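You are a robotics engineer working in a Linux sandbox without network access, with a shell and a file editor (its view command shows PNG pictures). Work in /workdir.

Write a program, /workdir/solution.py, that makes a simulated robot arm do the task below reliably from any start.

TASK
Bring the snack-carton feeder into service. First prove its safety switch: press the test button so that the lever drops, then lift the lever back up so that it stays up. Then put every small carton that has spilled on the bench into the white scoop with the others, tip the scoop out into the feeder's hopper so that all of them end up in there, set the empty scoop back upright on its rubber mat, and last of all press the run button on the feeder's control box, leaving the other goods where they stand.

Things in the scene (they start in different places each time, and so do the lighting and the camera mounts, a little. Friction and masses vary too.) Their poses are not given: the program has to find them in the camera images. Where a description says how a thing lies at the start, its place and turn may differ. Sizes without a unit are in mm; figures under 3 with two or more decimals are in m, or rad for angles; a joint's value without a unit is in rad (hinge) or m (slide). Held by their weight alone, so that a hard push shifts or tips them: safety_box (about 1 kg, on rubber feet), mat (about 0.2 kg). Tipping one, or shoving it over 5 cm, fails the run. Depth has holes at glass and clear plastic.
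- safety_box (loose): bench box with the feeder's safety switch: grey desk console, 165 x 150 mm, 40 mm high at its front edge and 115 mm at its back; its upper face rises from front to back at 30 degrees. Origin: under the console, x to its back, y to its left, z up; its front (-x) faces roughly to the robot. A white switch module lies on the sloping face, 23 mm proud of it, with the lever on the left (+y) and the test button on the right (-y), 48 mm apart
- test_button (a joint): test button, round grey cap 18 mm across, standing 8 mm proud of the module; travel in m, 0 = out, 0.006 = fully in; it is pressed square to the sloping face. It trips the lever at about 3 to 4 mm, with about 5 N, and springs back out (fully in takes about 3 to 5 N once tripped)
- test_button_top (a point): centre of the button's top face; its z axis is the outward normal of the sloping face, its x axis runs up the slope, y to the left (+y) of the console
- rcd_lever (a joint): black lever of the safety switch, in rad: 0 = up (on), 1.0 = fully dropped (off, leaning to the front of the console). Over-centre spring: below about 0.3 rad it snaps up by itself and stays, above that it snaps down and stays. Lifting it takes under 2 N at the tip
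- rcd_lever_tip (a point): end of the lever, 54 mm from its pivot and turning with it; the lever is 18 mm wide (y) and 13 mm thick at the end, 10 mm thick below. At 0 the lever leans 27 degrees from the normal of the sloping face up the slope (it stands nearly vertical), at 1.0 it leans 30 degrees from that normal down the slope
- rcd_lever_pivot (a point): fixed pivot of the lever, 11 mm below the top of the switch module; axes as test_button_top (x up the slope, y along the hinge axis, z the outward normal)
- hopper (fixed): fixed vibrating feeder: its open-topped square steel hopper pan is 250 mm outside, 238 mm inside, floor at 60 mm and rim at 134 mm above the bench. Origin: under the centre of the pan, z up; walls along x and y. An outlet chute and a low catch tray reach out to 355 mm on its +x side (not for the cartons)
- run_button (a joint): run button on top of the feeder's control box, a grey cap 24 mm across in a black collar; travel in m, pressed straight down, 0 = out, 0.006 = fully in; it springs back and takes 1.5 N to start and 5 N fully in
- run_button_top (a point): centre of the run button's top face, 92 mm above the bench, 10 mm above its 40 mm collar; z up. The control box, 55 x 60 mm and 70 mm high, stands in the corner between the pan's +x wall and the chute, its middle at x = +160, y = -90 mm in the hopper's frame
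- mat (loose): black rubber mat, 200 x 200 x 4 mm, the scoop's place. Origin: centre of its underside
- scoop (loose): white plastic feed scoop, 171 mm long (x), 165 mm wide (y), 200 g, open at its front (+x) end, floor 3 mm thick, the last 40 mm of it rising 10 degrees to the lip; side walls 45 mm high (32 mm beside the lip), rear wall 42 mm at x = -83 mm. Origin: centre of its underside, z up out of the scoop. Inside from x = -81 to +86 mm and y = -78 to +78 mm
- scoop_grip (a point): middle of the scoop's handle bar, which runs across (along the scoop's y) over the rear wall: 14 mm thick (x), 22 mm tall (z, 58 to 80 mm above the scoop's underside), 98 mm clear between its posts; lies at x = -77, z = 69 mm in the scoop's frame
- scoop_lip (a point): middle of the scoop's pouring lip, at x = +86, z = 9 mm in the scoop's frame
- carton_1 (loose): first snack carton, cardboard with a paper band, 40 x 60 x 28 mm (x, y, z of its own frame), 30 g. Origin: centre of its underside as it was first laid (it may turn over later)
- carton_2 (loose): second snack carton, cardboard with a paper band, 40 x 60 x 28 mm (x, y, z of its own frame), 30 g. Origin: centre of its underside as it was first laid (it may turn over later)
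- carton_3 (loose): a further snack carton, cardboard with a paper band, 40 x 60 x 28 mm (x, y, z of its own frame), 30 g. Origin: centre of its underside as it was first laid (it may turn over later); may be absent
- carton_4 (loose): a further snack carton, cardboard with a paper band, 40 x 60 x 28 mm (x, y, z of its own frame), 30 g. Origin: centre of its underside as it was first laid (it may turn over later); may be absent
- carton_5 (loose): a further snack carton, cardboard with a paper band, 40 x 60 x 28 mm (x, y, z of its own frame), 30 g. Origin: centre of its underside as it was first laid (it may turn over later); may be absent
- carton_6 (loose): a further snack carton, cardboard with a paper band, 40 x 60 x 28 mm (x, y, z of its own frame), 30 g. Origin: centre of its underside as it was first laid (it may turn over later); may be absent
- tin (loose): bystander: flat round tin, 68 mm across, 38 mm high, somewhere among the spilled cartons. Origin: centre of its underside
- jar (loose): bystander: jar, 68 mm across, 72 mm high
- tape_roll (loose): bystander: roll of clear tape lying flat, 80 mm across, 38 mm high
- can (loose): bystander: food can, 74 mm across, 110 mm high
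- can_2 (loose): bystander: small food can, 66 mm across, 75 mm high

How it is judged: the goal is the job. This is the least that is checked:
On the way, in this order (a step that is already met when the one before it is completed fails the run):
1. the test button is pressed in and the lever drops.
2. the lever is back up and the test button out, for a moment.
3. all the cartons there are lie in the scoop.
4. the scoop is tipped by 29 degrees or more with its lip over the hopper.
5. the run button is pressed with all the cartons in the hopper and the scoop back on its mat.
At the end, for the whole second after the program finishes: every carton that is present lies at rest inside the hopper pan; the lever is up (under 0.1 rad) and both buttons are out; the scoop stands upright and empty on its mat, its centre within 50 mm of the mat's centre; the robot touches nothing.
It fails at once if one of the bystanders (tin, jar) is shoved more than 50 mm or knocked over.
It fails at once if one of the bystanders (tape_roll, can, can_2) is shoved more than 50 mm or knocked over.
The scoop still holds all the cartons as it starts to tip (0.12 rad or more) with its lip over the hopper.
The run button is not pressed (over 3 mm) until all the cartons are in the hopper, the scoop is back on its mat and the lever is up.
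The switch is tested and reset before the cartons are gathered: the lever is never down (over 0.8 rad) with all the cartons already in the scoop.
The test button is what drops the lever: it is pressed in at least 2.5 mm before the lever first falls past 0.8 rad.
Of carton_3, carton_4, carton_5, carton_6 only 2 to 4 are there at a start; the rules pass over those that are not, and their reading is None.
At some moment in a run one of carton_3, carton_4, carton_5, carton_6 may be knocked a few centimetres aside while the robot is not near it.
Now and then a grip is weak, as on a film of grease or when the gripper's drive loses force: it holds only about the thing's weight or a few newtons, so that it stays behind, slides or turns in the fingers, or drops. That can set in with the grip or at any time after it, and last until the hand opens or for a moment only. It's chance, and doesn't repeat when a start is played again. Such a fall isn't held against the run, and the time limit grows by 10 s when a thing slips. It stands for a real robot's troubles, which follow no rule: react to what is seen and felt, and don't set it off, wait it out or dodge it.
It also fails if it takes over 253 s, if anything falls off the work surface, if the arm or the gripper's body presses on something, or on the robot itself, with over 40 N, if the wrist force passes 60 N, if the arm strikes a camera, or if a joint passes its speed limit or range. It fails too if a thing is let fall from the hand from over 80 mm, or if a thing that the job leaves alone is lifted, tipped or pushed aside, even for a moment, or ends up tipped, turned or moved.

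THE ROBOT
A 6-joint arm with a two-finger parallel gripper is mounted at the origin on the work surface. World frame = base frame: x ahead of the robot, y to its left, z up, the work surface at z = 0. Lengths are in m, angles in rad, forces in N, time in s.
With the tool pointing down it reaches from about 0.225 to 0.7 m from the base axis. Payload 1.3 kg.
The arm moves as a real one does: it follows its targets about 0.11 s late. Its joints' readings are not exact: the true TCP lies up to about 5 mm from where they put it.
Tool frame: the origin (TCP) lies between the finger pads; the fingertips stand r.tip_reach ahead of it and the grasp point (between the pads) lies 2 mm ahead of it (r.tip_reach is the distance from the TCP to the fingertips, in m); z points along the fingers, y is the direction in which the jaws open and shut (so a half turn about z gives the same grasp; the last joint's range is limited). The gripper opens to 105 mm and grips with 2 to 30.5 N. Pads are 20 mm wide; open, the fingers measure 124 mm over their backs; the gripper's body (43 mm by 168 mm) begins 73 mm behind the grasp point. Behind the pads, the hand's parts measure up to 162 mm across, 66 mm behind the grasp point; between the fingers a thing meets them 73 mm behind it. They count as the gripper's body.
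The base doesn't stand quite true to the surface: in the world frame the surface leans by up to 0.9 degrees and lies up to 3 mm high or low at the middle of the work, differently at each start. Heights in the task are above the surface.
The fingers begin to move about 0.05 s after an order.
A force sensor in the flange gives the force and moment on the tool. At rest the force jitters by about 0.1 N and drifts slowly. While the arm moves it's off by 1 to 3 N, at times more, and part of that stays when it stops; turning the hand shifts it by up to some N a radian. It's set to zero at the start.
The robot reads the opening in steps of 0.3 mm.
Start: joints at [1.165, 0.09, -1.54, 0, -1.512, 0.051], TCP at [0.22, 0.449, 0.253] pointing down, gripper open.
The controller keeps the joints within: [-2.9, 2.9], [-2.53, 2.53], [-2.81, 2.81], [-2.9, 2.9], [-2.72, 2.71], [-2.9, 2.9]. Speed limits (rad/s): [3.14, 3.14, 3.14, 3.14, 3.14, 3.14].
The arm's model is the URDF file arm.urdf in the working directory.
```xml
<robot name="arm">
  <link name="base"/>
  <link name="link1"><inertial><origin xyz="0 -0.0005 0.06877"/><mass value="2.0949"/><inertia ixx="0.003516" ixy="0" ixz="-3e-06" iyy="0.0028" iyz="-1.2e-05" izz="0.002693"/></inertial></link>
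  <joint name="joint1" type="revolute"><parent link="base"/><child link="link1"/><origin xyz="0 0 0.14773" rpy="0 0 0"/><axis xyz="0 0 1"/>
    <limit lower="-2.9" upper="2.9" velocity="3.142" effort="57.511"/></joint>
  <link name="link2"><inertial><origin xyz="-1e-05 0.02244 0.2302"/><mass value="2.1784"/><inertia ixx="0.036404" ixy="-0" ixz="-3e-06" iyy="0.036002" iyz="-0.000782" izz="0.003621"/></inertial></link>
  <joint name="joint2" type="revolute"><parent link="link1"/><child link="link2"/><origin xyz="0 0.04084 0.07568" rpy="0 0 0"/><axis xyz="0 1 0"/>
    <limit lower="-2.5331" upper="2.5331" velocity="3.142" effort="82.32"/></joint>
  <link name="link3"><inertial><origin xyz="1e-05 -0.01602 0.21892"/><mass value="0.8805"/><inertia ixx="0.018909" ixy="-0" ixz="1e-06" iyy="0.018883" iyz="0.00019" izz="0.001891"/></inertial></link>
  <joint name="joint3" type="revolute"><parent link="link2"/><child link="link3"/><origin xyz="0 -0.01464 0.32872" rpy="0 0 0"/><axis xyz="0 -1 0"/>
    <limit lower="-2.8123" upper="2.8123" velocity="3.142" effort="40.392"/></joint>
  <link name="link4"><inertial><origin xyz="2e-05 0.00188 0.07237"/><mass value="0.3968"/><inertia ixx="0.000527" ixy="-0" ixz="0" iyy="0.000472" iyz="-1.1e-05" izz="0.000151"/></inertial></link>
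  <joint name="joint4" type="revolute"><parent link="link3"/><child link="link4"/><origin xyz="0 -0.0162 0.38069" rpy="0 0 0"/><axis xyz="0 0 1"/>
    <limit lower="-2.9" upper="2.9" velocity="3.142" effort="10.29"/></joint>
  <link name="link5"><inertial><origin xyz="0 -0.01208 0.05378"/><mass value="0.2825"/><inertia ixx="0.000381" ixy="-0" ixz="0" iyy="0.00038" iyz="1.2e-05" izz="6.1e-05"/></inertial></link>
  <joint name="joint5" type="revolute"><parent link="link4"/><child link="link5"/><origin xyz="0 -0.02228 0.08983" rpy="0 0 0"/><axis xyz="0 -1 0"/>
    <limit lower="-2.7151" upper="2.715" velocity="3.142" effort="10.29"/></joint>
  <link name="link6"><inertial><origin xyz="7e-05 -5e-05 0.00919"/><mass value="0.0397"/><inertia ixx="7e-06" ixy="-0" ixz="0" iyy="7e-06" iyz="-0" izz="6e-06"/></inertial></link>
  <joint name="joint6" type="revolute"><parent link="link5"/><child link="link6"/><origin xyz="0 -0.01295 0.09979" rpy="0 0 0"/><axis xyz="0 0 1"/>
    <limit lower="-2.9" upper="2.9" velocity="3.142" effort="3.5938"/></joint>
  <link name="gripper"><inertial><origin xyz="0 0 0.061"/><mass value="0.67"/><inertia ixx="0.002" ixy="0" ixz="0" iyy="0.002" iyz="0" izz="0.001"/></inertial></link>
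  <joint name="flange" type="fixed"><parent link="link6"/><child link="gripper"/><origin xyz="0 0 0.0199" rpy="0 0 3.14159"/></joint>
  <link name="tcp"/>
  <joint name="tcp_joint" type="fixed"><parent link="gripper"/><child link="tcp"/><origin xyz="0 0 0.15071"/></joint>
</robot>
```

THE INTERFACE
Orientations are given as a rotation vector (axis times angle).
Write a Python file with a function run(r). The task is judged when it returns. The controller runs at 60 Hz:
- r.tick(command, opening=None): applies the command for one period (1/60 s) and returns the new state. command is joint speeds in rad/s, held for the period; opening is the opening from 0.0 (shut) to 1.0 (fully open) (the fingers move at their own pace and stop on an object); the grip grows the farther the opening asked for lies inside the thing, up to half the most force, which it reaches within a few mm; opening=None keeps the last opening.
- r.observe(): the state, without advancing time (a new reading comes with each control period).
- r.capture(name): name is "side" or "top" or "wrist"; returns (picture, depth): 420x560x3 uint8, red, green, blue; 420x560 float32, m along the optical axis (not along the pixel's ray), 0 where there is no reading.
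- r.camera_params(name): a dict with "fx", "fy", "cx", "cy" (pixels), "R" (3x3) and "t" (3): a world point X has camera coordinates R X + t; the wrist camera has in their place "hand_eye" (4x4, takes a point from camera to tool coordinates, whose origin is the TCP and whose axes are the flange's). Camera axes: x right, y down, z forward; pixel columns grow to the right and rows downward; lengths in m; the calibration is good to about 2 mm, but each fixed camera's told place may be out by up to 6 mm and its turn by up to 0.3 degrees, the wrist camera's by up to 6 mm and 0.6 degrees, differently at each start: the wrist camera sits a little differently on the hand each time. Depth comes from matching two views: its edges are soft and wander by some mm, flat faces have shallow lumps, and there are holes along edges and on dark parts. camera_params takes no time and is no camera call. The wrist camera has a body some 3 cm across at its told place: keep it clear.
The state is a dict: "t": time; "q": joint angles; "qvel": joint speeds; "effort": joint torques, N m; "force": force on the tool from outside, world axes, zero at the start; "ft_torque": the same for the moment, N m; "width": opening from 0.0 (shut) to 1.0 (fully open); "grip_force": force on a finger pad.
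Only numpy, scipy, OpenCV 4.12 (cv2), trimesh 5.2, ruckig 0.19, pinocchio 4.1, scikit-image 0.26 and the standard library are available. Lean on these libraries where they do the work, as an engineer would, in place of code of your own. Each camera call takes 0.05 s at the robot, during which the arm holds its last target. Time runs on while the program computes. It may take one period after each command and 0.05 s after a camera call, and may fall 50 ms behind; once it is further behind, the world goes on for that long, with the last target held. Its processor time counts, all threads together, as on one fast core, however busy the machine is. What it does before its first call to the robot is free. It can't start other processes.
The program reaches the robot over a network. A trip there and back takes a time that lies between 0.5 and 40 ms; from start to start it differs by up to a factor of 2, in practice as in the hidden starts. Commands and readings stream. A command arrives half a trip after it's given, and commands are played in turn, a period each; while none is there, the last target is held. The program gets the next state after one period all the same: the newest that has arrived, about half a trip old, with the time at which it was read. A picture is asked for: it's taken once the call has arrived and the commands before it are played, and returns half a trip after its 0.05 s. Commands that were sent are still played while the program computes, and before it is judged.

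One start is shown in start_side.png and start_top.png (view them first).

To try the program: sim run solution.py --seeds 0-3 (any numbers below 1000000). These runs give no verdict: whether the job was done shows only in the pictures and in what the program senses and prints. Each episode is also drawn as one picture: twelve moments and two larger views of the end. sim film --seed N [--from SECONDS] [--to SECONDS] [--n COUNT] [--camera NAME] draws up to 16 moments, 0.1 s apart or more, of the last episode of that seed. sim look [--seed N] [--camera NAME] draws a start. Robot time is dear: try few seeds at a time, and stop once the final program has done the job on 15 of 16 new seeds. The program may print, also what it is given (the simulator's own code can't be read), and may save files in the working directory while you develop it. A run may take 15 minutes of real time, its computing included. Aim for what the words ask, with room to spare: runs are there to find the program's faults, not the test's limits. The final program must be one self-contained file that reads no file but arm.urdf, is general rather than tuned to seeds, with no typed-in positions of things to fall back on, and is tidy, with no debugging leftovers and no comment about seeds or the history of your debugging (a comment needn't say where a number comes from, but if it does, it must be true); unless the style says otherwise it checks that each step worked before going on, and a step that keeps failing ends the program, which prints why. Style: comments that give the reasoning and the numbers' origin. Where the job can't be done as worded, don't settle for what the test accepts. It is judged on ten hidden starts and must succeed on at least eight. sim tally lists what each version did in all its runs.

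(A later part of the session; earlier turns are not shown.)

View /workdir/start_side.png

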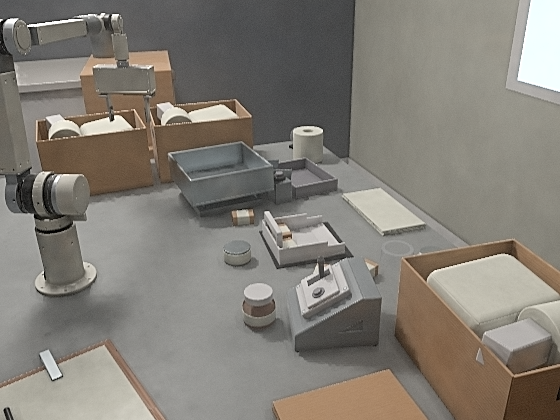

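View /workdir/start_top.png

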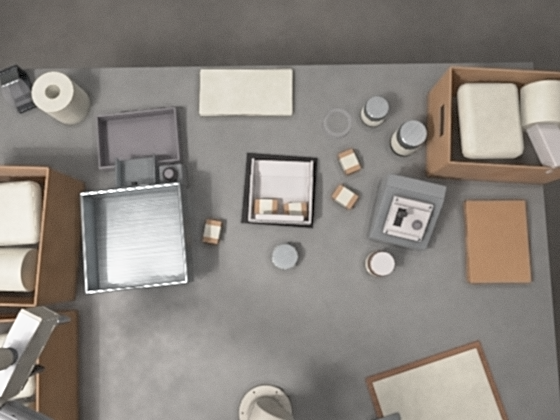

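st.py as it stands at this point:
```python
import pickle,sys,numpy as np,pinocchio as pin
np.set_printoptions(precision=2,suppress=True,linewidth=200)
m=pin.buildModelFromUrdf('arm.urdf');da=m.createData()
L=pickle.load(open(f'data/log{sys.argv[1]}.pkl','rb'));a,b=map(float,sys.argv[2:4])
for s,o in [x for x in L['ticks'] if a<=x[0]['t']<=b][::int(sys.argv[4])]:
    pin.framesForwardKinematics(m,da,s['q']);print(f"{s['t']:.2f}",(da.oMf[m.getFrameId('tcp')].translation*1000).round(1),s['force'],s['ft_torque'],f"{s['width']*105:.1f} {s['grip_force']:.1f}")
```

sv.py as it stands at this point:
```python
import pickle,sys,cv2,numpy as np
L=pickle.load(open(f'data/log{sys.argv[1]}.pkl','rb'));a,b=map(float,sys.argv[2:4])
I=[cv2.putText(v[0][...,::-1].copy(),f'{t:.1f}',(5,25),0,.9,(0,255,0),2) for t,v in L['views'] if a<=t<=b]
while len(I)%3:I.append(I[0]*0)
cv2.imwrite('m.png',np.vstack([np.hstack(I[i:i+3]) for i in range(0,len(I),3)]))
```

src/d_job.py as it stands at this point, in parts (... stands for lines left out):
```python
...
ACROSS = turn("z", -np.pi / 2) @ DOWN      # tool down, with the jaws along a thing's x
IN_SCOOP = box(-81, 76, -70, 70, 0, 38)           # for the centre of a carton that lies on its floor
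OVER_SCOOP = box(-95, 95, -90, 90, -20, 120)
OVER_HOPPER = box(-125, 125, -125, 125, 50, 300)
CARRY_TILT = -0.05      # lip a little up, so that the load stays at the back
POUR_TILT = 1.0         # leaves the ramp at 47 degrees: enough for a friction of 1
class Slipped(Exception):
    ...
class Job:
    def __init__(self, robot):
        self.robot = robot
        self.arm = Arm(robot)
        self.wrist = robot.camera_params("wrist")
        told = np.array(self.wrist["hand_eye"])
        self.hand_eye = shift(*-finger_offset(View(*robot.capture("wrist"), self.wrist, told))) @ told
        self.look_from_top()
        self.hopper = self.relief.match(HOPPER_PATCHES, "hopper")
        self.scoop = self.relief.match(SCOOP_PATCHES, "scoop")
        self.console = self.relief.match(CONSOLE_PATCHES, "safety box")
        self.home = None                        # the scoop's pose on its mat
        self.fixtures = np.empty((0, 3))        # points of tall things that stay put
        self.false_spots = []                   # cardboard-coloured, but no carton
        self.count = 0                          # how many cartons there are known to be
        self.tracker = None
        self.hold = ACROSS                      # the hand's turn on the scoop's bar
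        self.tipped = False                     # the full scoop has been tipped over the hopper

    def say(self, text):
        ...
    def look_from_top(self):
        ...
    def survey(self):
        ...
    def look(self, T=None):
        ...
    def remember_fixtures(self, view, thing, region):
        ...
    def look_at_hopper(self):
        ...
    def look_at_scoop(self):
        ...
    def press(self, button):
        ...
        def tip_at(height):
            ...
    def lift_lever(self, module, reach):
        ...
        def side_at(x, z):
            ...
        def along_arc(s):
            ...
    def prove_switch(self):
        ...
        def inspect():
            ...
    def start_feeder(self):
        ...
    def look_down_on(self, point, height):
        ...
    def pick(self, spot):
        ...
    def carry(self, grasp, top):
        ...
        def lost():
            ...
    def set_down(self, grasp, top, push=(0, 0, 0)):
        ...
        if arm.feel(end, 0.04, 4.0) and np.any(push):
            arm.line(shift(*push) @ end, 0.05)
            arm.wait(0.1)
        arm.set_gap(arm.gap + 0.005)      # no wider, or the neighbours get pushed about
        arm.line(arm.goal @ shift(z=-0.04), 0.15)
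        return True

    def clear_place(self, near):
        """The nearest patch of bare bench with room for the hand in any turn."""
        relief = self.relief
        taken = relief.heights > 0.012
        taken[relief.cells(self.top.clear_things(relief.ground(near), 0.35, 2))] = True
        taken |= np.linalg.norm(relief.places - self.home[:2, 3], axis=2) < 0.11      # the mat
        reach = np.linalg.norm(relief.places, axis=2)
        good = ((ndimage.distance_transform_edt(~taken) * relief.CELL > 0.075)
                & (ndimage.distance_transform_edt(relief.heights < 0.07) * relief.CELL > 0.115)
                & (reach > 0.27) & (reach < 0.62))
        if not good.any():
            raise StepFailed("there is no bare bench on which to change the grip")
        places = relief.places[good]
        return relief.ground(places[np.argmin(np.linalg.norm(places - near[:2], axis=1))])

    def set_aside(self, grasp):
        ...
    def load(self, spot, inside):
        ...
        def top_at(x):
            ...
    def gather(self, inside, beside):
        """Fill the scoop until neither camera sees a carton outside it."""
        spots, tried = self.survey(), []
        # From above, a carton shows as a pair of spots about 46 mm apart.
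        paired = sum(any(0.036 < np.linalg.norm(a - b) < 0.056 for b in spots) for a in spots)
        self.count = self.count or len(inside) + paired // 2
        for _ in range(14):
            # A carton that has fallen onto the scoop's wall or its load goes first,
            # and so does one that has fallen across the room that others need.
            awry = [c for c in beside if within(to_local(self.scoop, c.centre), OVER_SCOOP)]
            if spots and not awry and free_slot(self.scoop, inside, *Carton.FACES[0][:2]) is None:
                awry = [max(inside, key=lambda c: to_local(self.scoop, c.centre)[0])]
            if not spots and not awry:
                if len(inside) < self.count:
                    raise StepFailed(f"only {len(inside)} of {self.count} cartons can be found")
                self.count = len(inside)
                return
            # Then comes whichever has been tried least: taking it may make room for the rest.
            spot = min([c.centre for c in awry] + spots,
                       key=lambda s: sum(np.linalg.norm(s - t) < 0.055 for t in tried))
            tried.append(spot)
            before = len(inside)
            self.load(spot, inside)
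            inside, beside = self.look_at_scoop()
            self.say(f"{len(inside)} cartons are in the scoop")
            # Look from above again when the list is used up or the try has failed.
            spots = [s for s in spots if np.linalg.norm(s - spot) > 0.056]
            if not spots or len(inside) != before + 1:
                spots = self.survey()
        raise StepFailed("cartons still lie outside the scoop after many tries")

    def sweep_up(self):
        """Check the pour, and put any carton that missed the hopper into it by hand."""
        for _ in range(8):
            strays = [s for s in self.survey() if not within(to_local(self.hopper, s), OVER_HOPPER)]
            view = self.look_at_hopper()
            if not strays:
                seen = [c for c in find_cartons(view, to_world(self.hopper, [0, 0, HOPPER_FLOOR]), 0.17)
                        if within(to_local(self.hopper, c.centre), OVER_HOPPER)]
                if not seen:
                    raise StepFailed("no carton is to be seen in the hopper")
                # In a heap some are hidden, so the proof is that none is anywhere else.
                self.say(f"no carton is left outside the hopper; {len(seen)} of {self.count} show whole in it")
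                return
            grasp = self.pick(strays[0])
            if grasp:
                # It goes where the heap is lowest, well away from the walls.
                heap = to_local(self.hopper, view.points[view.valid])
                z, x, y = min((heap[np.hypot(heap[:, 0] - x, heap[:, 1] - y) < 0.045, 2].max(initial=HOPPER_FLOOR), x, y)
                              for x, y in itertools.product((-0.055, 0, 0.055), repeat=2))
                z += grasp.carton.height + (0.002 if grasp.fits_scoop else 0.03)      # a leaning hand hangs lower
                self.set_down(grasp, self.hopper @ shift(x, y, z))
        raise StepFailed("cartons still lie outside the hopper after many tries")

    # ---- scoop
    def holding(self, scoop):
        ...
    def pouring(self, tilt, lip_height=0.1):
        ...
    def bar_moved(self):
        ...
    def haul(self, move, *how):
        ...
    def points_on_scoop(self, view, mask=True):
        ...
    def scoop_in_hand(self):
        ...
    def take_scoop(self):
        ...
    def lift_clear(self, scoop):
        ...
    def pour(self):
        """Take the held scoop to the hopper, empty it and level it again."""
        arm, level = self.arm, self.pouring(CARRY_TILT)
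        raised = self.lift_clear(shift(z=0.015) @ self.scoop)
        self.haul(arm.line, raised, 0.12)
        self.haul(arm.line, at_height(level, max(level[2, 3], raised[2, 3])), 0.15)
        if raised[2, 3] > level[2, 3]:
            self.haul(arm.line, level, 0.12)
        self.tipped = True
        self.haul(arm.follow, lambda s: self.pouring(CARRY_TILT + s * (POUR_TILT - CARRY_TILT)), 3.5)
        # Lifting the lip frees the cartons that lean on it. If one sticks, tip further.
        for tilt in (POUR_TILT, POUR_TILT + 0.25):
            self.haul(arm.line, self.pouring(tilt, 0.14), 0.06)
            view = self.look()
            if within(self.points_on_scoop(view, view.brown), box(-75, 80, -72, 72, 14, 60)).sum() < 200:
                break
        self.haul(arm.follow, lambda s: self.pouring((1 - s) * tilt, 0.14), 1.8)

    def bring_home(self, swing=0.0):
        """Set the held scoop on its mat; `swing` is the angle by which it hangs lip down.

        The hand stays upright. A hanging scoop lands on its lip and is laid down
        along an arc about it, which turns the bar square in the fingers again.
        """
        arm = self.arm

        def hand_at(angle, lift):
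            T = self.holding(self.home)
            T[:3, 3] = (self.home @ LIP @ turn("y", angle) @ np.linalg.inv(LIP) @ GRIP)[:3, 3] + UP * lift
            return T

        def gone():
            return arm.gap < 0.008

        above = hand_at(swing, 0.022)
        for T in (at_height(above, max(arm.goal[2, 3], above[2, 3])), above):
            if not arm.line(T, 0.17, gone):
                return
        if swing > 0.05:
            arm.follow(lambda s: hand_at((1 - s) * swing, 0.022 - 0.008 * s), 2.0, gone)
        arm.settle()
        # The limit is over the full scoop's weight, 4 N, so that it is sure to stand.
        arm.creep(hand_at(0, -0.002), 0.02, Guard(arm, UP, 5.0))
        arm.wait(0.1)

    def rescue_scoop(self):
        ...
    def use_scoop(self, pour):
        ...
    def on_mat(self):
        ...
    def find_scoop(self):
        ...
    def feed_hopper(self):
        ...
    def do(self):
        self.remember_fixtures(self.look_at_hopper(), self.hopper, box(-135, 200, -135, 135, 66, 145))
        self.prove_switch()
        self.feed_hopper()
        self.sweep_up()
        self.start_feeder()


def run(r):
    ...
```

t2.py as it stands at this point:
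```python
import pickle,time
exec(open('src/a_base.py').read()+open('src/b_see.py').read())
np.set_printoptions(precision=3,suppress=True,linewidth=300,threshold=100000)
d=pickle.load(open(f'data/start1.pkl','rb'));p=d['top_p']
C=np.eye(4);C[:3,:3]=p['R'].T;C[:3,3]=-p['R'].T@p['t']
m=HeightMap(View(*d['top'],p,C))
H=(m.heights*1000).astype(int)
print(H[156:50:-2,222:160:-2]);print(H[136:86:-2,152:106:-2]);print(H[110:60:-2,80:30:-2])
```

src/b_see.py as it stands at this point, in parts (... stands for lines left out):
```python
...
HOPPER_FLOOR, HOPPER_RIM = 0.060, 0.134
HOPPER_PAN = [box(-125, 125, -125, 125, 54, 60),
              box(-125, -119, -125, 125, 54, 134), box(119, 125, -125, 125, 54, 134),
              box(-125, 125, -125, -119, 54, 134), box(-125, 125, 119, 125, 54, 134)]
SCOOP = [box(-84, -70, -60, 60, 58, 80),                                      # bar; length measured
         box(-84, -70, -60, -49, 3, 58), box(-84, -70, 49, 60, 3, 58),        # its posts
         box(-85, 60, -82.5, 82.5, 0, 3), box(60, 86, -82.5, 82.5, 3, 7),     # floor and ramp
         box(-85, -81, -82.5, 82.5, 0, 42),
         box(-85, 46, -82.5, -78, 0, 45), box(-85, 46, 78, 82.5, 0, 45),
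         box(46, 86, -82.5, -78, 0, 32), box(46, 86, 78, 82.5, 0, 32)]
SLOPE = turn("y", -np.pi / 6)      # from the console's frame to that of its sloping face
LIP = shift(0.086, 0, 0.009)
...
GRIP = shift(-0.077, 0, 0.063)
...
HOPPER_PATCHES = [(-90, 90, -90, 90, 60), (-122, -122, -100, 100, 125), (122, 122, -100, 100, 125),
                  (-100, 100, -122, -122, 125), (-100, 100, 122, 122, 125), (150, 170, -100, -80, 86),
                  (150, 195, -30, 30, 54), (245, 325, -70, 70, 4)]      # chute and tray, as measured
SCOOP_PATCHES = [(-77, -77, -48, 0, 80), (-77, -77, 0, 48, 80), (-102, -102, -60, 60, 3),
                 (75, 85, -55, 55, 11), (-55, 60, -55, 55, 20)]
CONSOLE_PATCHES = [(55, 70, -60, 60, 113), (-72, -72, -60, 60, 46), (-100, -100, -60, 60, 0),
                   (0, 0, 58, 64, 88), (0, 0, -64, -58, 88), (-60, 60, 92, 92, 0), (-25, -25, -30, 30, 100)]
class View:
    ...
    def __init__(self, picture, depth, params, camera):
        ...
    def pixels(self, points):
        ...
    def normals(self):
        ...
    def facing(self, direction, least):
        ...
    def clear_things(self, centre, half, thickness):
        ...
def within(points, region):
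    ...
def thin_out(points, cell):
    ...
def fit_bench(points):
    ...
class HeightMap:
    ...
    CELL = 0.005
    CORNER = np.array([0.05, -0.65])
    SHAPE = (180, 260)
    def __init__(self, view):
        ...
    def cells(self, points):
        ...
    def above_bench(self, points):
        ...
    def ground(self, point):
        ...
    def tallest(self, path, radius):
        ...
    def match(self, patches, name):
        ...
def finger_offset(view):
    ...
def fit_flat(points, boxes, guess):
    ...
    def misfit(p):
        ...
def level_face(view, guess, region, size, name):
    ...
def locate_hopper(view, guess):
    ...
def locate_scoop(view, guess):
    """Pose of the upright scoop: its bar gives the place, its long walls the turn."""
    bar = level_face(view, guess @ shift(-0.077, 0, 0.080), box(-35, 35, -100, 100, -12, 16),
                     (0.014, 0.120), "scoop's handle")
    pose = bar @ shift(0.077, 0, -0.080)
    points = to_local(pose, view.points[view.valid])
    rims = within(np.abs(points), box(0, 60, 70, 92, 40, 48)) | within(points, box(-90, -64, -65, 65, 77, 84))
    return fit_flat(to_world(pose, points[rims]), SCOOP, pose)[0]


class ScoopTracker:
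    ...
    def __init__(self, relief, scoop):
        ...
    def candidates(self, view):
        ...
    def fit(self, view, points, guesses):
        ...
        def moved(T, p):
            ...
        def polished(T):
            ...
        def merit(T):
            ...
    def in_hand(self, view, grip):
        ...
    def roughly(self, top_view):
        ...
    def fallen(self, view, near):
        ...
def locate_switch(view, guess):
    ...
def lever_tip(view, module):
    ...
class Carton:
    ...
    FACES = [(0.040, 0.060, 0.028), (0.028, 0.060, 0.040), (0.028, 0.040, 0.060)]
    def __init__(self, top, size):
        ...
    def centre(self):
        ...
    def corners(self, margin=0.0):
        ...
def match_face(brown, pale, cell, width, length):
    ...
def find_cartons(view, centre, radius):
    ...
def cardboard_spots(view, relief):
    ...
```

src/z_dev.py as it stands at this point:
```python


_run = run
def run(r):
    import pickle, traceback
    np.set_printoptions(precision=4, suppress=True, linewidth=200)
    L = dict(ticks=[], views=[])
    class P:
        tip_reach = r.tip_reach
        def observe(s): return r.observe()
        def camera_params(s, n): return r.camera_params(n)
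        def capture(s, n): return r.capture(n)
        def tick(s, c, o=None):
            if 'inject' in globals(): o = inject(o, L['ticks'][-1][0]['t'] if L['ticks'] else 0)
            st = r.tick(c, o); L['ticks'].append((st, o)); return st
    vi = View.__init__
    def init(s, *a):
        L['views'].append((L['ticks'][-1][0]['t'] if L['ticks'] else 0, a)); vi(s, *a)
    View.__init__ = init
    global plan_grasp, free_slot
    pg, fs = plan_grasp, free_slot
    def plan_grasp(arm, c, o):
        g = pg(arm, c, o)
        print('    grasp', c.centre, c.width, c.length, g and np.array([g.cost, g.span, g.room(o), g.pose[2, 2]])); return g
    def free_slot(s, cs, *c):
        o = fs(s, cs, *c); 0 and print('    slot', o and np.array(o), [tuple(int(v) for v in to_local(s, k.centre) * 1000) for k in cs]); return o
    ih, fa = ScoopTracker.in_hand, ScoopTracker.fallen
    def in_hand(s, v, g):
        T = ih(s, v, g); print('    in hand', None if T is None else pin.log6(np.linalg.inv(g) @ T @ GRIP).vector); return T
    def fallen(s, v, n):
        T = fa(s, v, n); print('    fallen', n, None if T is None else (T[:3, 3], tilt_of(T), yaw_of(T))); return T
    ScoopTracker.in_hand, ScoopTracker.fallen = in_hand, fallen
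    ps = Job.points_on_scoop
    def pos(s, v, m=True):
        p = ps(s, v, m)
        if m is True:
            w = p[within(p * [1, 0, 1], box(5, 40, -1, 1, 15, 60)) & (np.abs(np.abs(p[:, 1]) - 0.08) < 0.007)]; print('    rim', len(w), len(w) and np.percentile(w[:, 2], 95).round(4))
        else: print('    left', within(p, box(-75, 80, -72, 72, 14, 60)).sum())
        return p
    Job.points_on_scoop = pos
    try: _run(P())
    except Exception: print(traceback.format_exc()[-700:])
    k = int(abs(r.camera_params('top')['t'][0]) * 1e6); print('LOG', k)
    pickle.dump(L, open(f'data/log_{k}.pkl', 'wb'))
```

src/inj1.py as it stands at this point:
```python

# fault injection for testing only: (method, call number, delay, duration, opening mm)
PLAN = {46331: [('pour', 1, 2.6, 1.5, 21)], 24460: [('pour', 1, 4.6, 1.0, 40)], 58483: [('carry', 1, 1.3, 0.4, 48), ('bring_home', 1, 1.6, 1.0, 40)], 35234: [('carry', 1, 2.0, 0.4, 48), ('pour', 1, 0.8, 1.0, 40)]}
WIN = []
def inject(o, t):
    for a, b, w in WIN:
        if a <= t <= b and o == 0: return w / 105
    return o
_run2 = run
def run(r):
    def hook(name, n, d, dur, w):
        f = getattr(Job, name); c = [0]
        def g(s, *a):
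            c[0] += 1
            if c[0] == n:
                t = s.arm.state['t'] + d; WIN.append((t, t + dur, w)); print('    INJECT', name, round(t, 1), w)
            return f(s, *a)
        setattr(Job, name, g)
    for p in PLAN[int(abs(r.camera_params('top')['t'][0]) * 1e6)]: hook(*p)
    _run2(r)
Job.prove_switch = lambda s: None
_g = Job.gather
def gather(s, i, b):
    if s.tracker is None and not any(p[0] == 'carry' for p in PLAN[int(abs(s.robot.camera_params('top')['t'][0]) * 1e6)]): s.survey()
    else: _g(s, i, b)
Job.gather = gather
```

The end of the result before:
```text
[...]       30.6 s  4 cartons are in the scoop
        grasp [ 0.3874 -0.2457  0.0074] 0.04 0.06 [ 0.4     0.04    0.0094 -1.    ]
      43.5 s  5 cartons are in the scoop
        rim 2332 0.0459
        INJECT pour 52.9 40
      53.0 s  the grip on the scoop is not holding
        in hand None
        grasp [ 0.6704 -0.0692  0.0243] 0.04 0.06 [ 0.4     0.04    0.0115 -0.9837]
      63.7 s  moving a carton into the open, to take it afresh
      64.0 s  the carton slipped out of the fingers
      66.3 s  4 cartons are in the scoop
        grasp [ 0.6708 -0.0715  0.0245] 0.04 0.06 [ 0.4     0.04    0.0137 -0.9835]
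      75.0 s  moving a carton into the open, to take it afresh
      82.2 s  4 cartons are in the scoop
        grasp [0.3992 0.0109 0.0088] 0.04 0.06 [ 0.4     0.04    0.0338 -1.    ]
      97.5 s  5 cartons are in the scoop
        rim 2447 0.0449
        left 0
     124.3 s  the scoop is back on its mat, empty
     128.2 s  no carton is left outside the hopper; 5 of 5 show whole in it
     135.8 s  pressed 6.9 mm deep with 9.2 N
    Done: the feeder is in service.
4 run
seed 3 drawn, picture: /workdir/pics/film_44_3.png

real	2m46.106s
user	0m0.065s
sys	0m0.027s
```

```bash
cd /workdir; python st.py 0 65.2 66 6; python st.py 3 63.3 64.1 6; python sv.py 0 14 22; cp m.png a.png; python sv.py 1 18 24; cp m.png b.png; python sv.py 1 88 95; cp m.png c.png; python sv.py 3 53 61; python -c "
import cv2,numpy as np;cv2.imwrite('m.png',np.vstack([cv2.imread(f+'.png')[:420] for f in 'abcm']))"
python - <<'E'
import pickle,numpy as np
L=pickle.load(open('/workdir/data/log3.pkl','rb'));F=np.array([s['force'] for s,o in L['ticks']]);t=np.array([s['t'] for s,o in L['ticks']]);n=np.linalg.norm(F,axis=1);print(t[n>12].round(1))
E
```

View /workdir/m.png

```text
65.20 [418.1  98.1  24.8] [ 5.98 -4.33 -0.2 ] [-0.14 -0.18 -0.05] 59.1 0.0
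65.30 [418.1  98.1  24.8] [ 5.65 -4.31  0.24] [-0.23 -0.22 -0.07] 42.6 0.6
65.40 [418.1  98.1  24.8] [ 5.79 -4.17  0.29] [-0.13 -0.19 -0.06] 39.7 15.2
65.50 [418.1  98.1  24.8] [ 5.67 -4.32  0.2 ] [-0.13 -0.19 -0.06] 39.7 15.2
65.60 [418.1  98.1  24.8] [ 5.71 -4.06 -0.11] [-0.11 -0.19 -0.06] 40.0 1.3
65.70 [416.4  97.6  25.2] [ 6.1  -3.73 -0.92] [-0.11 -0.2  -0.06] 40.0 1.1
65.80 [413.5  96.8  33.3] [ 6.1  -4.09  0.01] [-0.15 -0.19 -0.05] 40.0 1.1
65.90 [413.9  96.9  52.3] [ 5.74 -3.95 -1.12] [-0.15 -0.21 -0.06] 21.6 0.0
66.00 [416.8  97.7  71.7] [ 5.85 -3.81  0.29] [-0.13 -0.21 -0.05] 18.4 0.0
63.30 [668.7 -69.2  31.3] [ 0.42 -1.56  0.02] [ 0.02  0.08 -0.01] 60.1 0.0
63.40 [668.9 -69.2  31.4] [ 0.61 -1.    0.2 ] [ 0.01  0.08 -0.02] 57.5 0.0
63.50 [668.9 -69.2  31.4] [ 0.19  0.02 -0.14] [ 0.1   0.11 -0.03] 40.0 15.3
63.60 [668.9 -69.2  31.4] [ 0.35 -0.91  0.08] [ 0.03  0.09 -0.02] 40.0 15.2
63.70 [668.9 -69.2  31.4] [ 0.13 -1.26  0.09] [ 0.02  0.09 -0.01] 40.0 3.6
63.80 [668.9 -69.2  31.4] [ 0.32 -0.82 -0.01] [ 0.02  0.08 -0.01] 40.0 1.3
63.90 [667.4 -69.2  32.2] [ 0.33 -1.78 -1.73] [ 0.03  0.11 -0.01] 40.0 1.3
64.00 [665.8 -69.4  44.4] [ 0.22 -1.79 -1.41] [ 0.04  0.1  -0.01] 40.0 1.3
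64.10 [663.4 -69.2  66.5] [ 0.68 -3.41 -0.54] [ 0.01  0.11 -0.02] 12.4 0.0
[ 16.   16.   16.   16.   16.   16.   16.1  16.1  16.1  16.2  16.2  16.2
  16.2  16.2  16.2  16.3  16.3  16.3  16.3  16.3  16.4  16.4  16.4  16.4
  16.4  16.4  16.4  16.5 122.2 122.2 122.2]
```

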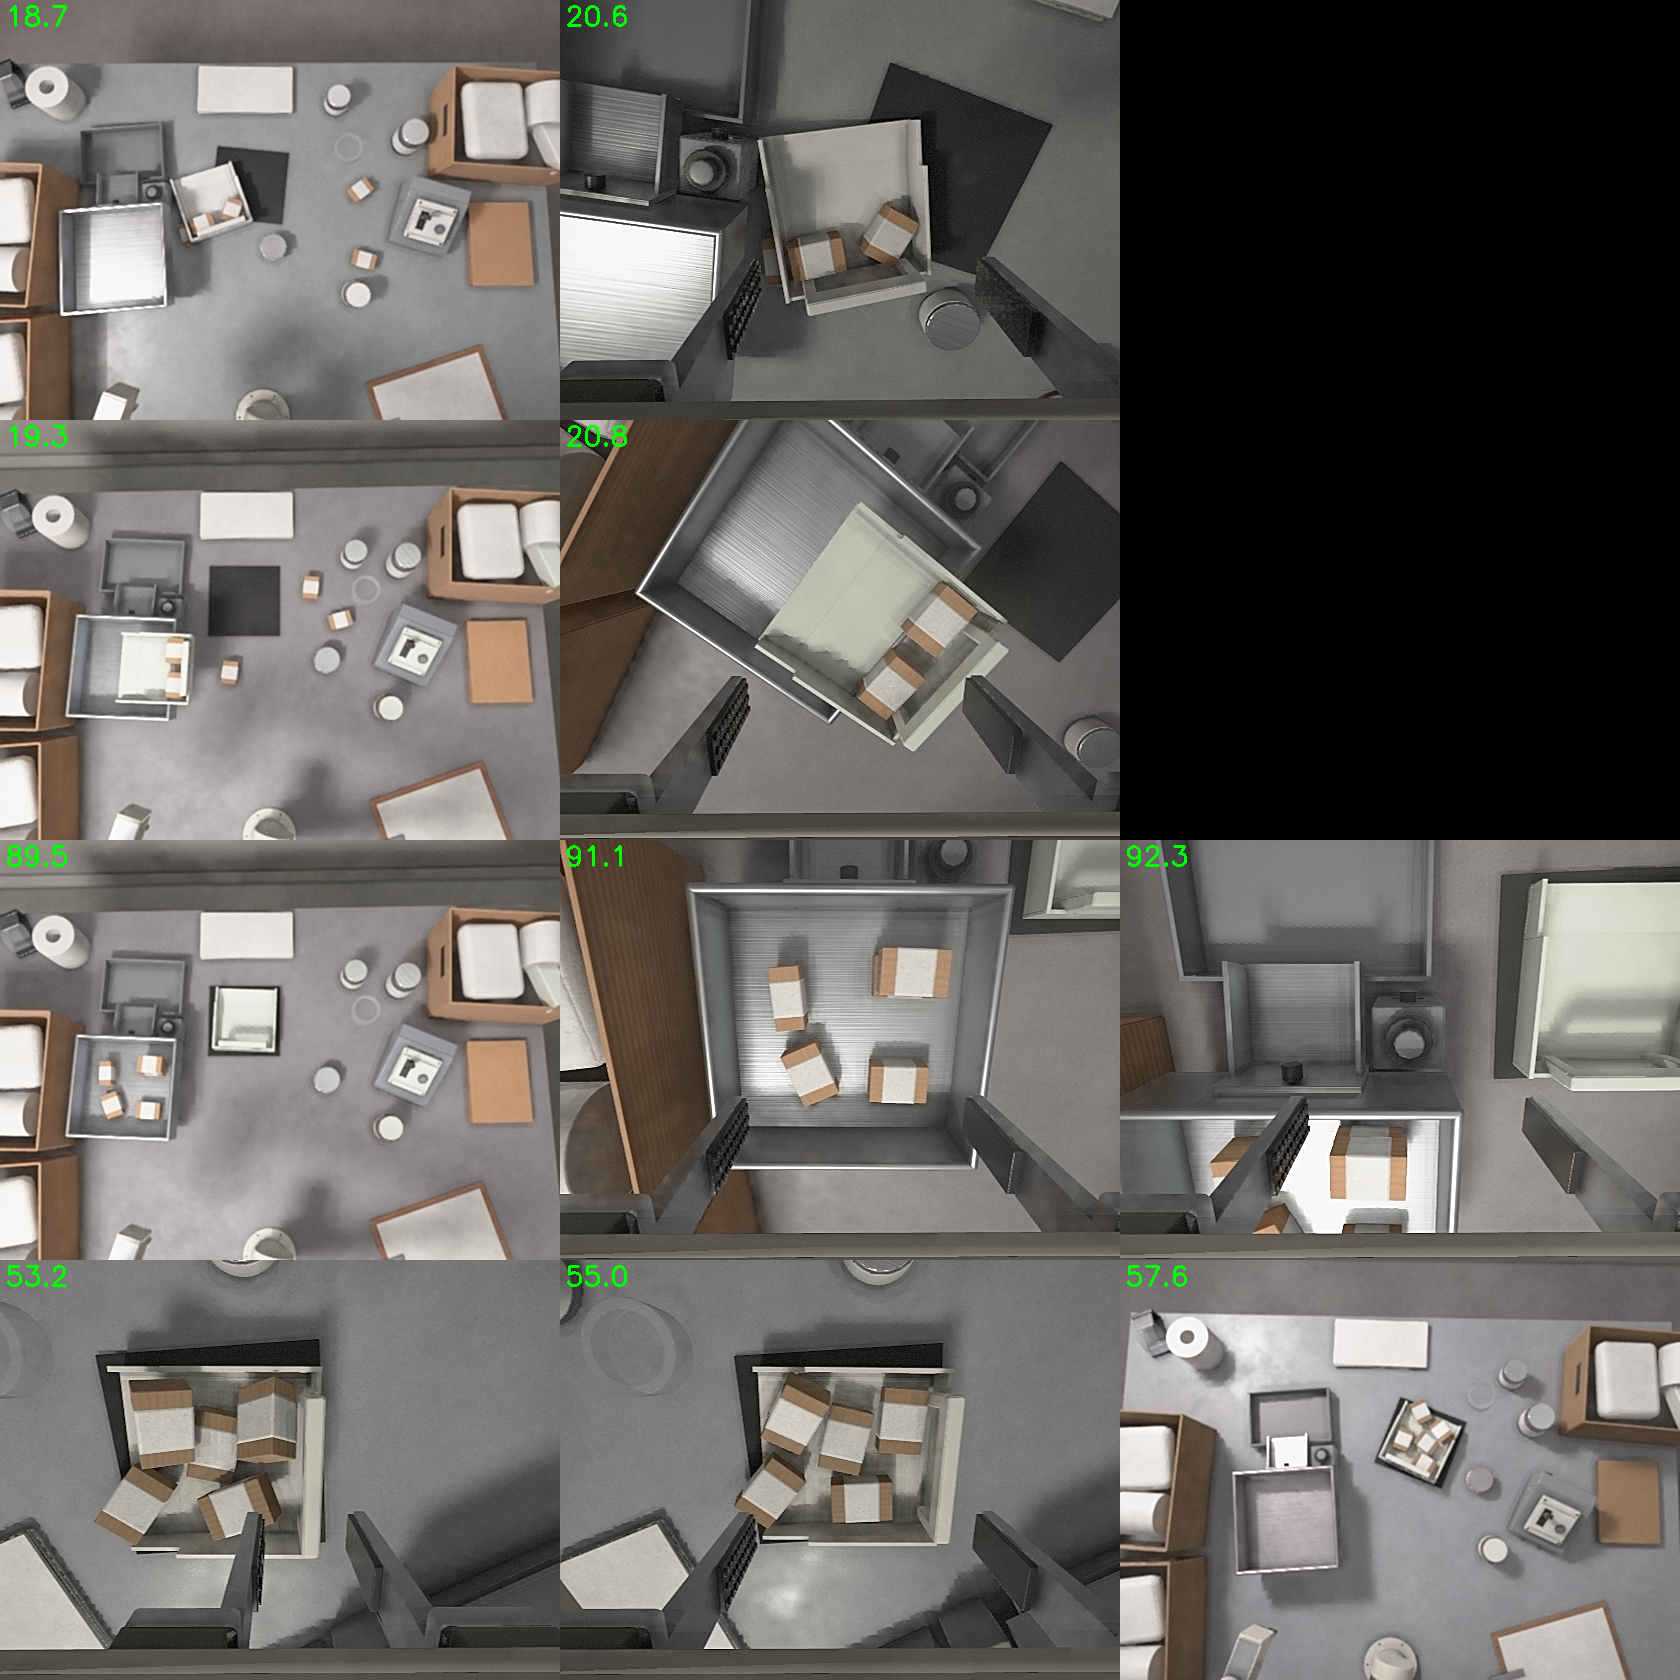

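```bash
cd /workdir; python - <<'E'
s=open('src/d_job.py').read()
def rep(a,b):
    global s
    assert a in s,a
    s=s.replace(a,b)
rep('''        self.fixtures = np.empty''','''        self.stand = None                       # where the scoop was last put down
        self.fixtures = np.empty''')
rep('''has been tipped over the hopper
''','''has been tipped over the hopper
        self.mat_clear = True                   # no carton can have spilled on the mat
''')
a=s.index("    def clear_place(");b=s.index("    def load(")
s=s[:a]+'''    def clear_place(self, near, radius):
        """The nearest patch of bare bench of that radius, with room for the hand in any turn; or None."""
        relief = self.relief
        taken = relief.heights > 0.012
        taken[relief.cells(self.top.clear_things(relief.ground(near), 0.6, 2))] = True
        taken |= np.linalg.norm(relief.places - self.home[:2, 3], axis=2) < 0.12      # the mat
        reach = np.linalg.norm(relief.places, axis=2)
        good = ((ndimage.distance_transform_edt(~taken) * relief.CELL > radius)
                & (ndimage.distance_transform_edt(relief.heights < 0.07) * relief.CELL > radius + 0.04)
                & (reach > 0.265) & (reach < 0.62) & (relief.places[..., 0] > relief.CORNER[0] + radius))
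        places = relief.places[good]
        return relief.ground(places[np.argmin(np.linalg.norm(places - near[:2], axis=1))]) if len(places) else None

    def set_aside(self, grasp):
        """Lay the held carton on open bench. Returns the place, or None if it was lost."""
        self.say("moving a carton into the open, to take it afresh")
        place = self.clear_place(grasp.carton.centre, 0.075)
        if place is None:
            raise StepFailed("there is no bare bench on which to change the grip")
        place = place + UP * (grasp.carton.height + 0.001)
        return place if self.set_down(grasp, flat_pose(*place, yaw_of(grasp.carton.top))) else None

'''+s[b:]
rep('''            if spots and not awry and free''','''            spots = spots or [c.centre for c in beside]      # too close to the scoop to tell from above
            if spots and not awry and free''')
rep('''    def sweep_up(self):''','''    def sweep_up(self, beside):''')
rep('''            strays = [s for s in self.survey() if not within(to_local(self.hopper, s), OVER_HOPPER)]
''','''            strays = [s for s in [c.centre for c in beside] + self.survey()
                      if not within(to_local(self.hopper, s), OVER_HOPPER)]
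''')
rep('''                self.set_down(grasp, self.hopper @ shift(x, y, z))
''','''                self.set_down(grasp, self.hopper @ shift(x, y, z))
            if beside:
                beside = sum(self.look_at_scoop(), [])
''')
a=s.index("    def bring_home(");b=s.index("    def do(")
s=s[:a]+'''    def put_down(self, stand, swing=0.0):
        """Set the held scoop down at a pose; `swing` is the angle by which it hangs lip down.

        The hand stays upright. A hanging scoop lands on its lip and is laid down
        along an arc about it, which turns the bar square in the fingers again.
        """
        arm = self.arm

        def hand_at(angle, lift):
            T = self.holding(stand)
            T[:3, 3] = (stand @ LIP @ turn("y", angle) @ np.linalg.inv(LIP) @ GRIP)[:3, 3] + UP * lift
            return T

        self.stand = stand
        above = hand_at(swing, 0.022)
        # Watch for a fresh slip. The jaws' gap need not be the bar's 14 mm any more.
        gap = arm.gap
        for T in (at_height(above, max(arm.goal[2, 3], above[2, 3])), above):
            if not arm.line(T, 0.17, lambda: arm.gap < 0.008 or arm.gap > gap + 0.004):
                raise Slipped
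        arm.settle()
        if swing > 0.05:
            arm.follow(lambda s: hand_at((1 - s) * swing, 0.022 - 0.008 * s), 2.5, Guard(arm, UP, 12.0))
        # The limit is over the full scoop's weight, 4 N, so that it is sure to stand.
        arm.creep(hand_at(0, -0.002), 0.02, Guard(arm, UP, 5.0))
        arm.wait(0.1)

    def next_stand(self):
        """The mat; or, if cartons may have spilled on that, a bare place for the time being."""
        place = None if self.mat_clear else self.clear_place(self.home[:3, 3], 0.12)
        if place is None:
            return self.home if self.mat_clear else self.stand
        # Side-on to the robot, the handle and all of the floor are within reach.
        return flat_pose(*place, np.arctan2(place[1], place[0]) + np.pi / 2)

    def rescue_scoop(self):
        """After a slip: if the scoop is still between the fingers, set it down."""
        arm = self.arm
        arm.wait(0.3)
        low = np.linalg.norm((arm.goal - self.holding(self.scoop))[:3, 3]) < 0.045
        if low:      # it has hardly left its place, and the lip cannot have sunk enough to spill
            if arm.gap > 0.008 and arm.opening == 0:
                arm.creep(self.holding(self.scoop), 0.03, Guard(arm, UP, 6.0))
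            return
        self.mat_clear = self.mat_clear and not self.loaded
        swing = 0.0
        # It may swing further once it hangs free, and again when the hand is upright.
        for _ in range(3):
            if arm.gap < 0.008:
                return
            scoop = self.scoop_in_hand()
            upright = flat_pose(*arm.goal[:3, 3], yaw_of(arm.goal)) @ DOWN
            if scoop is None:      # assume the worst: it hangs with its middle under the bar
                scoop = upright @ np.linalg.inv(self.hold) @ turn("y", 0.95) @ np.linalg.inv(GRIP)
            swing, raised = max(np.arcsin(-scoop[2, 0]), 0.0), self.lift_clear(scoop)
            if np.allclose(raised, upright, atol=0.005):
                break
            arm.line(raised, 0.12)
            arm.line(at_height(upright, raised[2, 3]), 0.15)
        with contextlib.suppress(Slipped):
            self.put_down(self.next_stand(), swing)
            return
        if arm.gap > 0.008:      # the gap can grow only to the bar's diagonal, so this ends
            self.rescue_scoop()

    def use_scoop(self, pour):
        """Take the scoop from wherever it is, pour it out if asked, and put it down."""
        arm = self.arm
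        try:
            self.take_scoop()
            if pour:
                self.pour()
            else:
                self.haul(arm.line, self.lift_clear(shift(z=0.015) @ self.scoop), 0.12)
            self.put_down(self.next_stand())
        except Slipped:
            self.say("the grip on the scoop is not holding")
            self.rescue_scoop()
        arm.set_gap(0.034)
        arm.line(backed_off(arm.goal))

    def stands_at(self, stand):
        """The scoop stands flat, within 20 mm of that pose."""
        offset = to_local(stand, self.scoop[:3, 3])
        return np.hypot(*offset[:2]) < 0.02 and abs(offset[2]) < 0.01 and tilt_of(self.scoop) < 0.06

    def find_scoop(self):
        """Update the pose of a scoop that has been let go. If it is on its stand, as look_at_scoop."""
        if np.linalg.norm((self.arm.goal - self.holding(self.stand))[:2, 3]) < 0.02:
            self.scoop = self.stand
            with contextlib.suppress(StepFailed):
                return self.look_at_scoop()
        self.say("looking for the scoop")
        self.arm.line(at_height(self.arm.goal, max(self.arm.goal[2, 3], 0.3)))
        self.survey()
        cluster = self.tracker.roughly(self.top)
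        near = cluster.mean(axis=0)
        self.scoop = self.tracker.fallen(self.look_down_on(near, max(0.25, cluster[:, 2].max() + 0.12)), near)
        if self.scoop is None:
            raise StepFailed("the scoop has fallen, and how it lies cannot be made out")
        if tilt_of(self.scoop) > 1.15:
            raise StepFailed("the scoop has fallen over, and its handle cannot be reached")
        if not self.stands_at(self.stand):
            return [], []
        self.scoop = flat_pose(*self.scoop[:3, 3], yaw_of(self.scoop))
        return self.look_at_scoop()

    def feed_hopper(self):
        """One round gathers and pours, the next checks. More are needed only if the scoop slips."""
        inside, beside = self.look_at_scoop()
        self.home = self.stand = self.scoop
        for _ in range(7):
            if not self.stands_at(self.stand):
                pour = within(to_local(self.hopper, (self.scoop @ LIP)[:3, 3]), OVER_HOPPER)
            elif not self.tipped:
                self.gather(inside, beside)
                self.tracker = ScoopTracker(self.relief, self.scoop)
                pour = self.loaded = self.mat_clear = True
            elif inside:
                pour = self.loaded = True
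            else:
                self.sweep_up(beside)
                if self.stands_at(self.home):
                    self.say("the scoop is back on its mat, empty")
                    return
                pour, self.loaded, self.mat_clear = False, False, True
            self.use_scoop(pour)
            inside, beside = self.find_scoop()
        raise StepFailed("the scoop could not be emptied and put back")

'''+s[b:]
rep("        self.sweep_up()\n","")
rep('''.sum() < 200:
''','''.sum() < 200:
                self.loaded = False
''')
rep('''        self.mat_clear = True                   #''','''        self.loaded = False                     # the scoop may hold cartons
        self.mat_clear = True                   #''')
open('src/d_job.py','w').write(s)
s=open('src/b_see.py').read()
rep('''    return fit_flat(to_world(pose, points[rims]), SCOOP, pose)[0]''','''    # Unless both side walls have their rims at the right height, it is not standing flat.
    if min(np.sum(rims & (side * points[:, 1] > 0.07) & (points[:, 0] > 0)) for side in (-1, 1)) < 15:
        raise StepFailed("the scoop does not stand flat")
    return fit_flat(to_world(pose, points[rims]), SCOOP, pose)[0]''')
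open('src/b_see.py','w').write(s)
s=open('src/z_dev.py').read()
rep("inject(o, L['ticks'][-1][0]['t'] if L['ticks'] else 0)","inject(o, L['ticks'][-1][0]) if L['ticks'] else o")
open('src/z_dev.py','w').write(s)
s=open('src/inj1.py').read()
import re
s=re.sub(r'PLAN = .*',"PLAN = {46331: [('pour', 1, 5.8, 30, -.5)], 24460: [('put_down', 1, 1.0, 30, -.2)], 58483: [('take_scoop', 1, 0, 30, -.5), ('pour', 1, 0.9, 30, -.7)], 35234: [('pour', 1, 2.6, .5, -.4)]}",s)
a=s.index('def inject');b=s.index('_run2 = run')
s=s[:a]+'''def inject(o, st):
    for k in WIN:
        a, b, w = k[:3]
        if a <= st['t'] <= b and o == 0 and st['width'] < .27 and (len(k) > 3 or st['grip_force'] > 10):
            if len(k) == 3: k.append(1)
            return max(st['width'] + w / 105, 0) if w < 0 and st['width'] > .12 else max(w, 0) / 105
        if len(k) > 3: k[1] = -1
    return o
'''+s[b:].replace("WIN.append((t, t + dur, w))","WIN.append([t, t + dur, w])")
s=s[:s.index("_g = Job.gather")]
open('src/inj1.py','w').write(s)
E
cat > t6.py <<'E'
import pickle
exec(''.join(open(f'src/{f}.py').read() for f in ['a_base','b_see']).replace("    # Unless both","    print([int(np.sum(rims & (side * points[:, 1] > 0.07) & (points[:, 0] > 0))) for side in (-1, 1)],end=' ')\n    #"))
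for sd in (0,3,6,7):
    L=pickle.load(open(f'data/log{sd}.pkl','rb'));S=HeightMap(View(*L['views'][1][1])).match(SCOOP_PATCHES,'')
    for t,a in L['views'][2:]:
        if 'hand_eye' in a[2] and abs(a[3][2,3]-.326)<.01 and abs(to_local(S,a[3][:3,3])[0])<.04 and abs(abs(to_local(S,a[3][:3,3])[1])-.073)<.025:
            try: locate_scoop(View(*a),S)
            except StepFailed as e: print(t,e)
E
python t6.py
```

```text
[153, 242] [170, 229] [176, 235] [205, 143] [168, 134] [188, 229] [139, 229] [169, 252] [184, 257] [214, 159] [203, 234] [207, 235] [236, 162] [226, 183] [223, 176] [167, 241] [194, 203] [184, 166] [171, 187] [163, 154] [175, 170] [175, 208] [217, 204] [202, 194] [208, 186] [193, 179] [161, 236] [159, 244]
```

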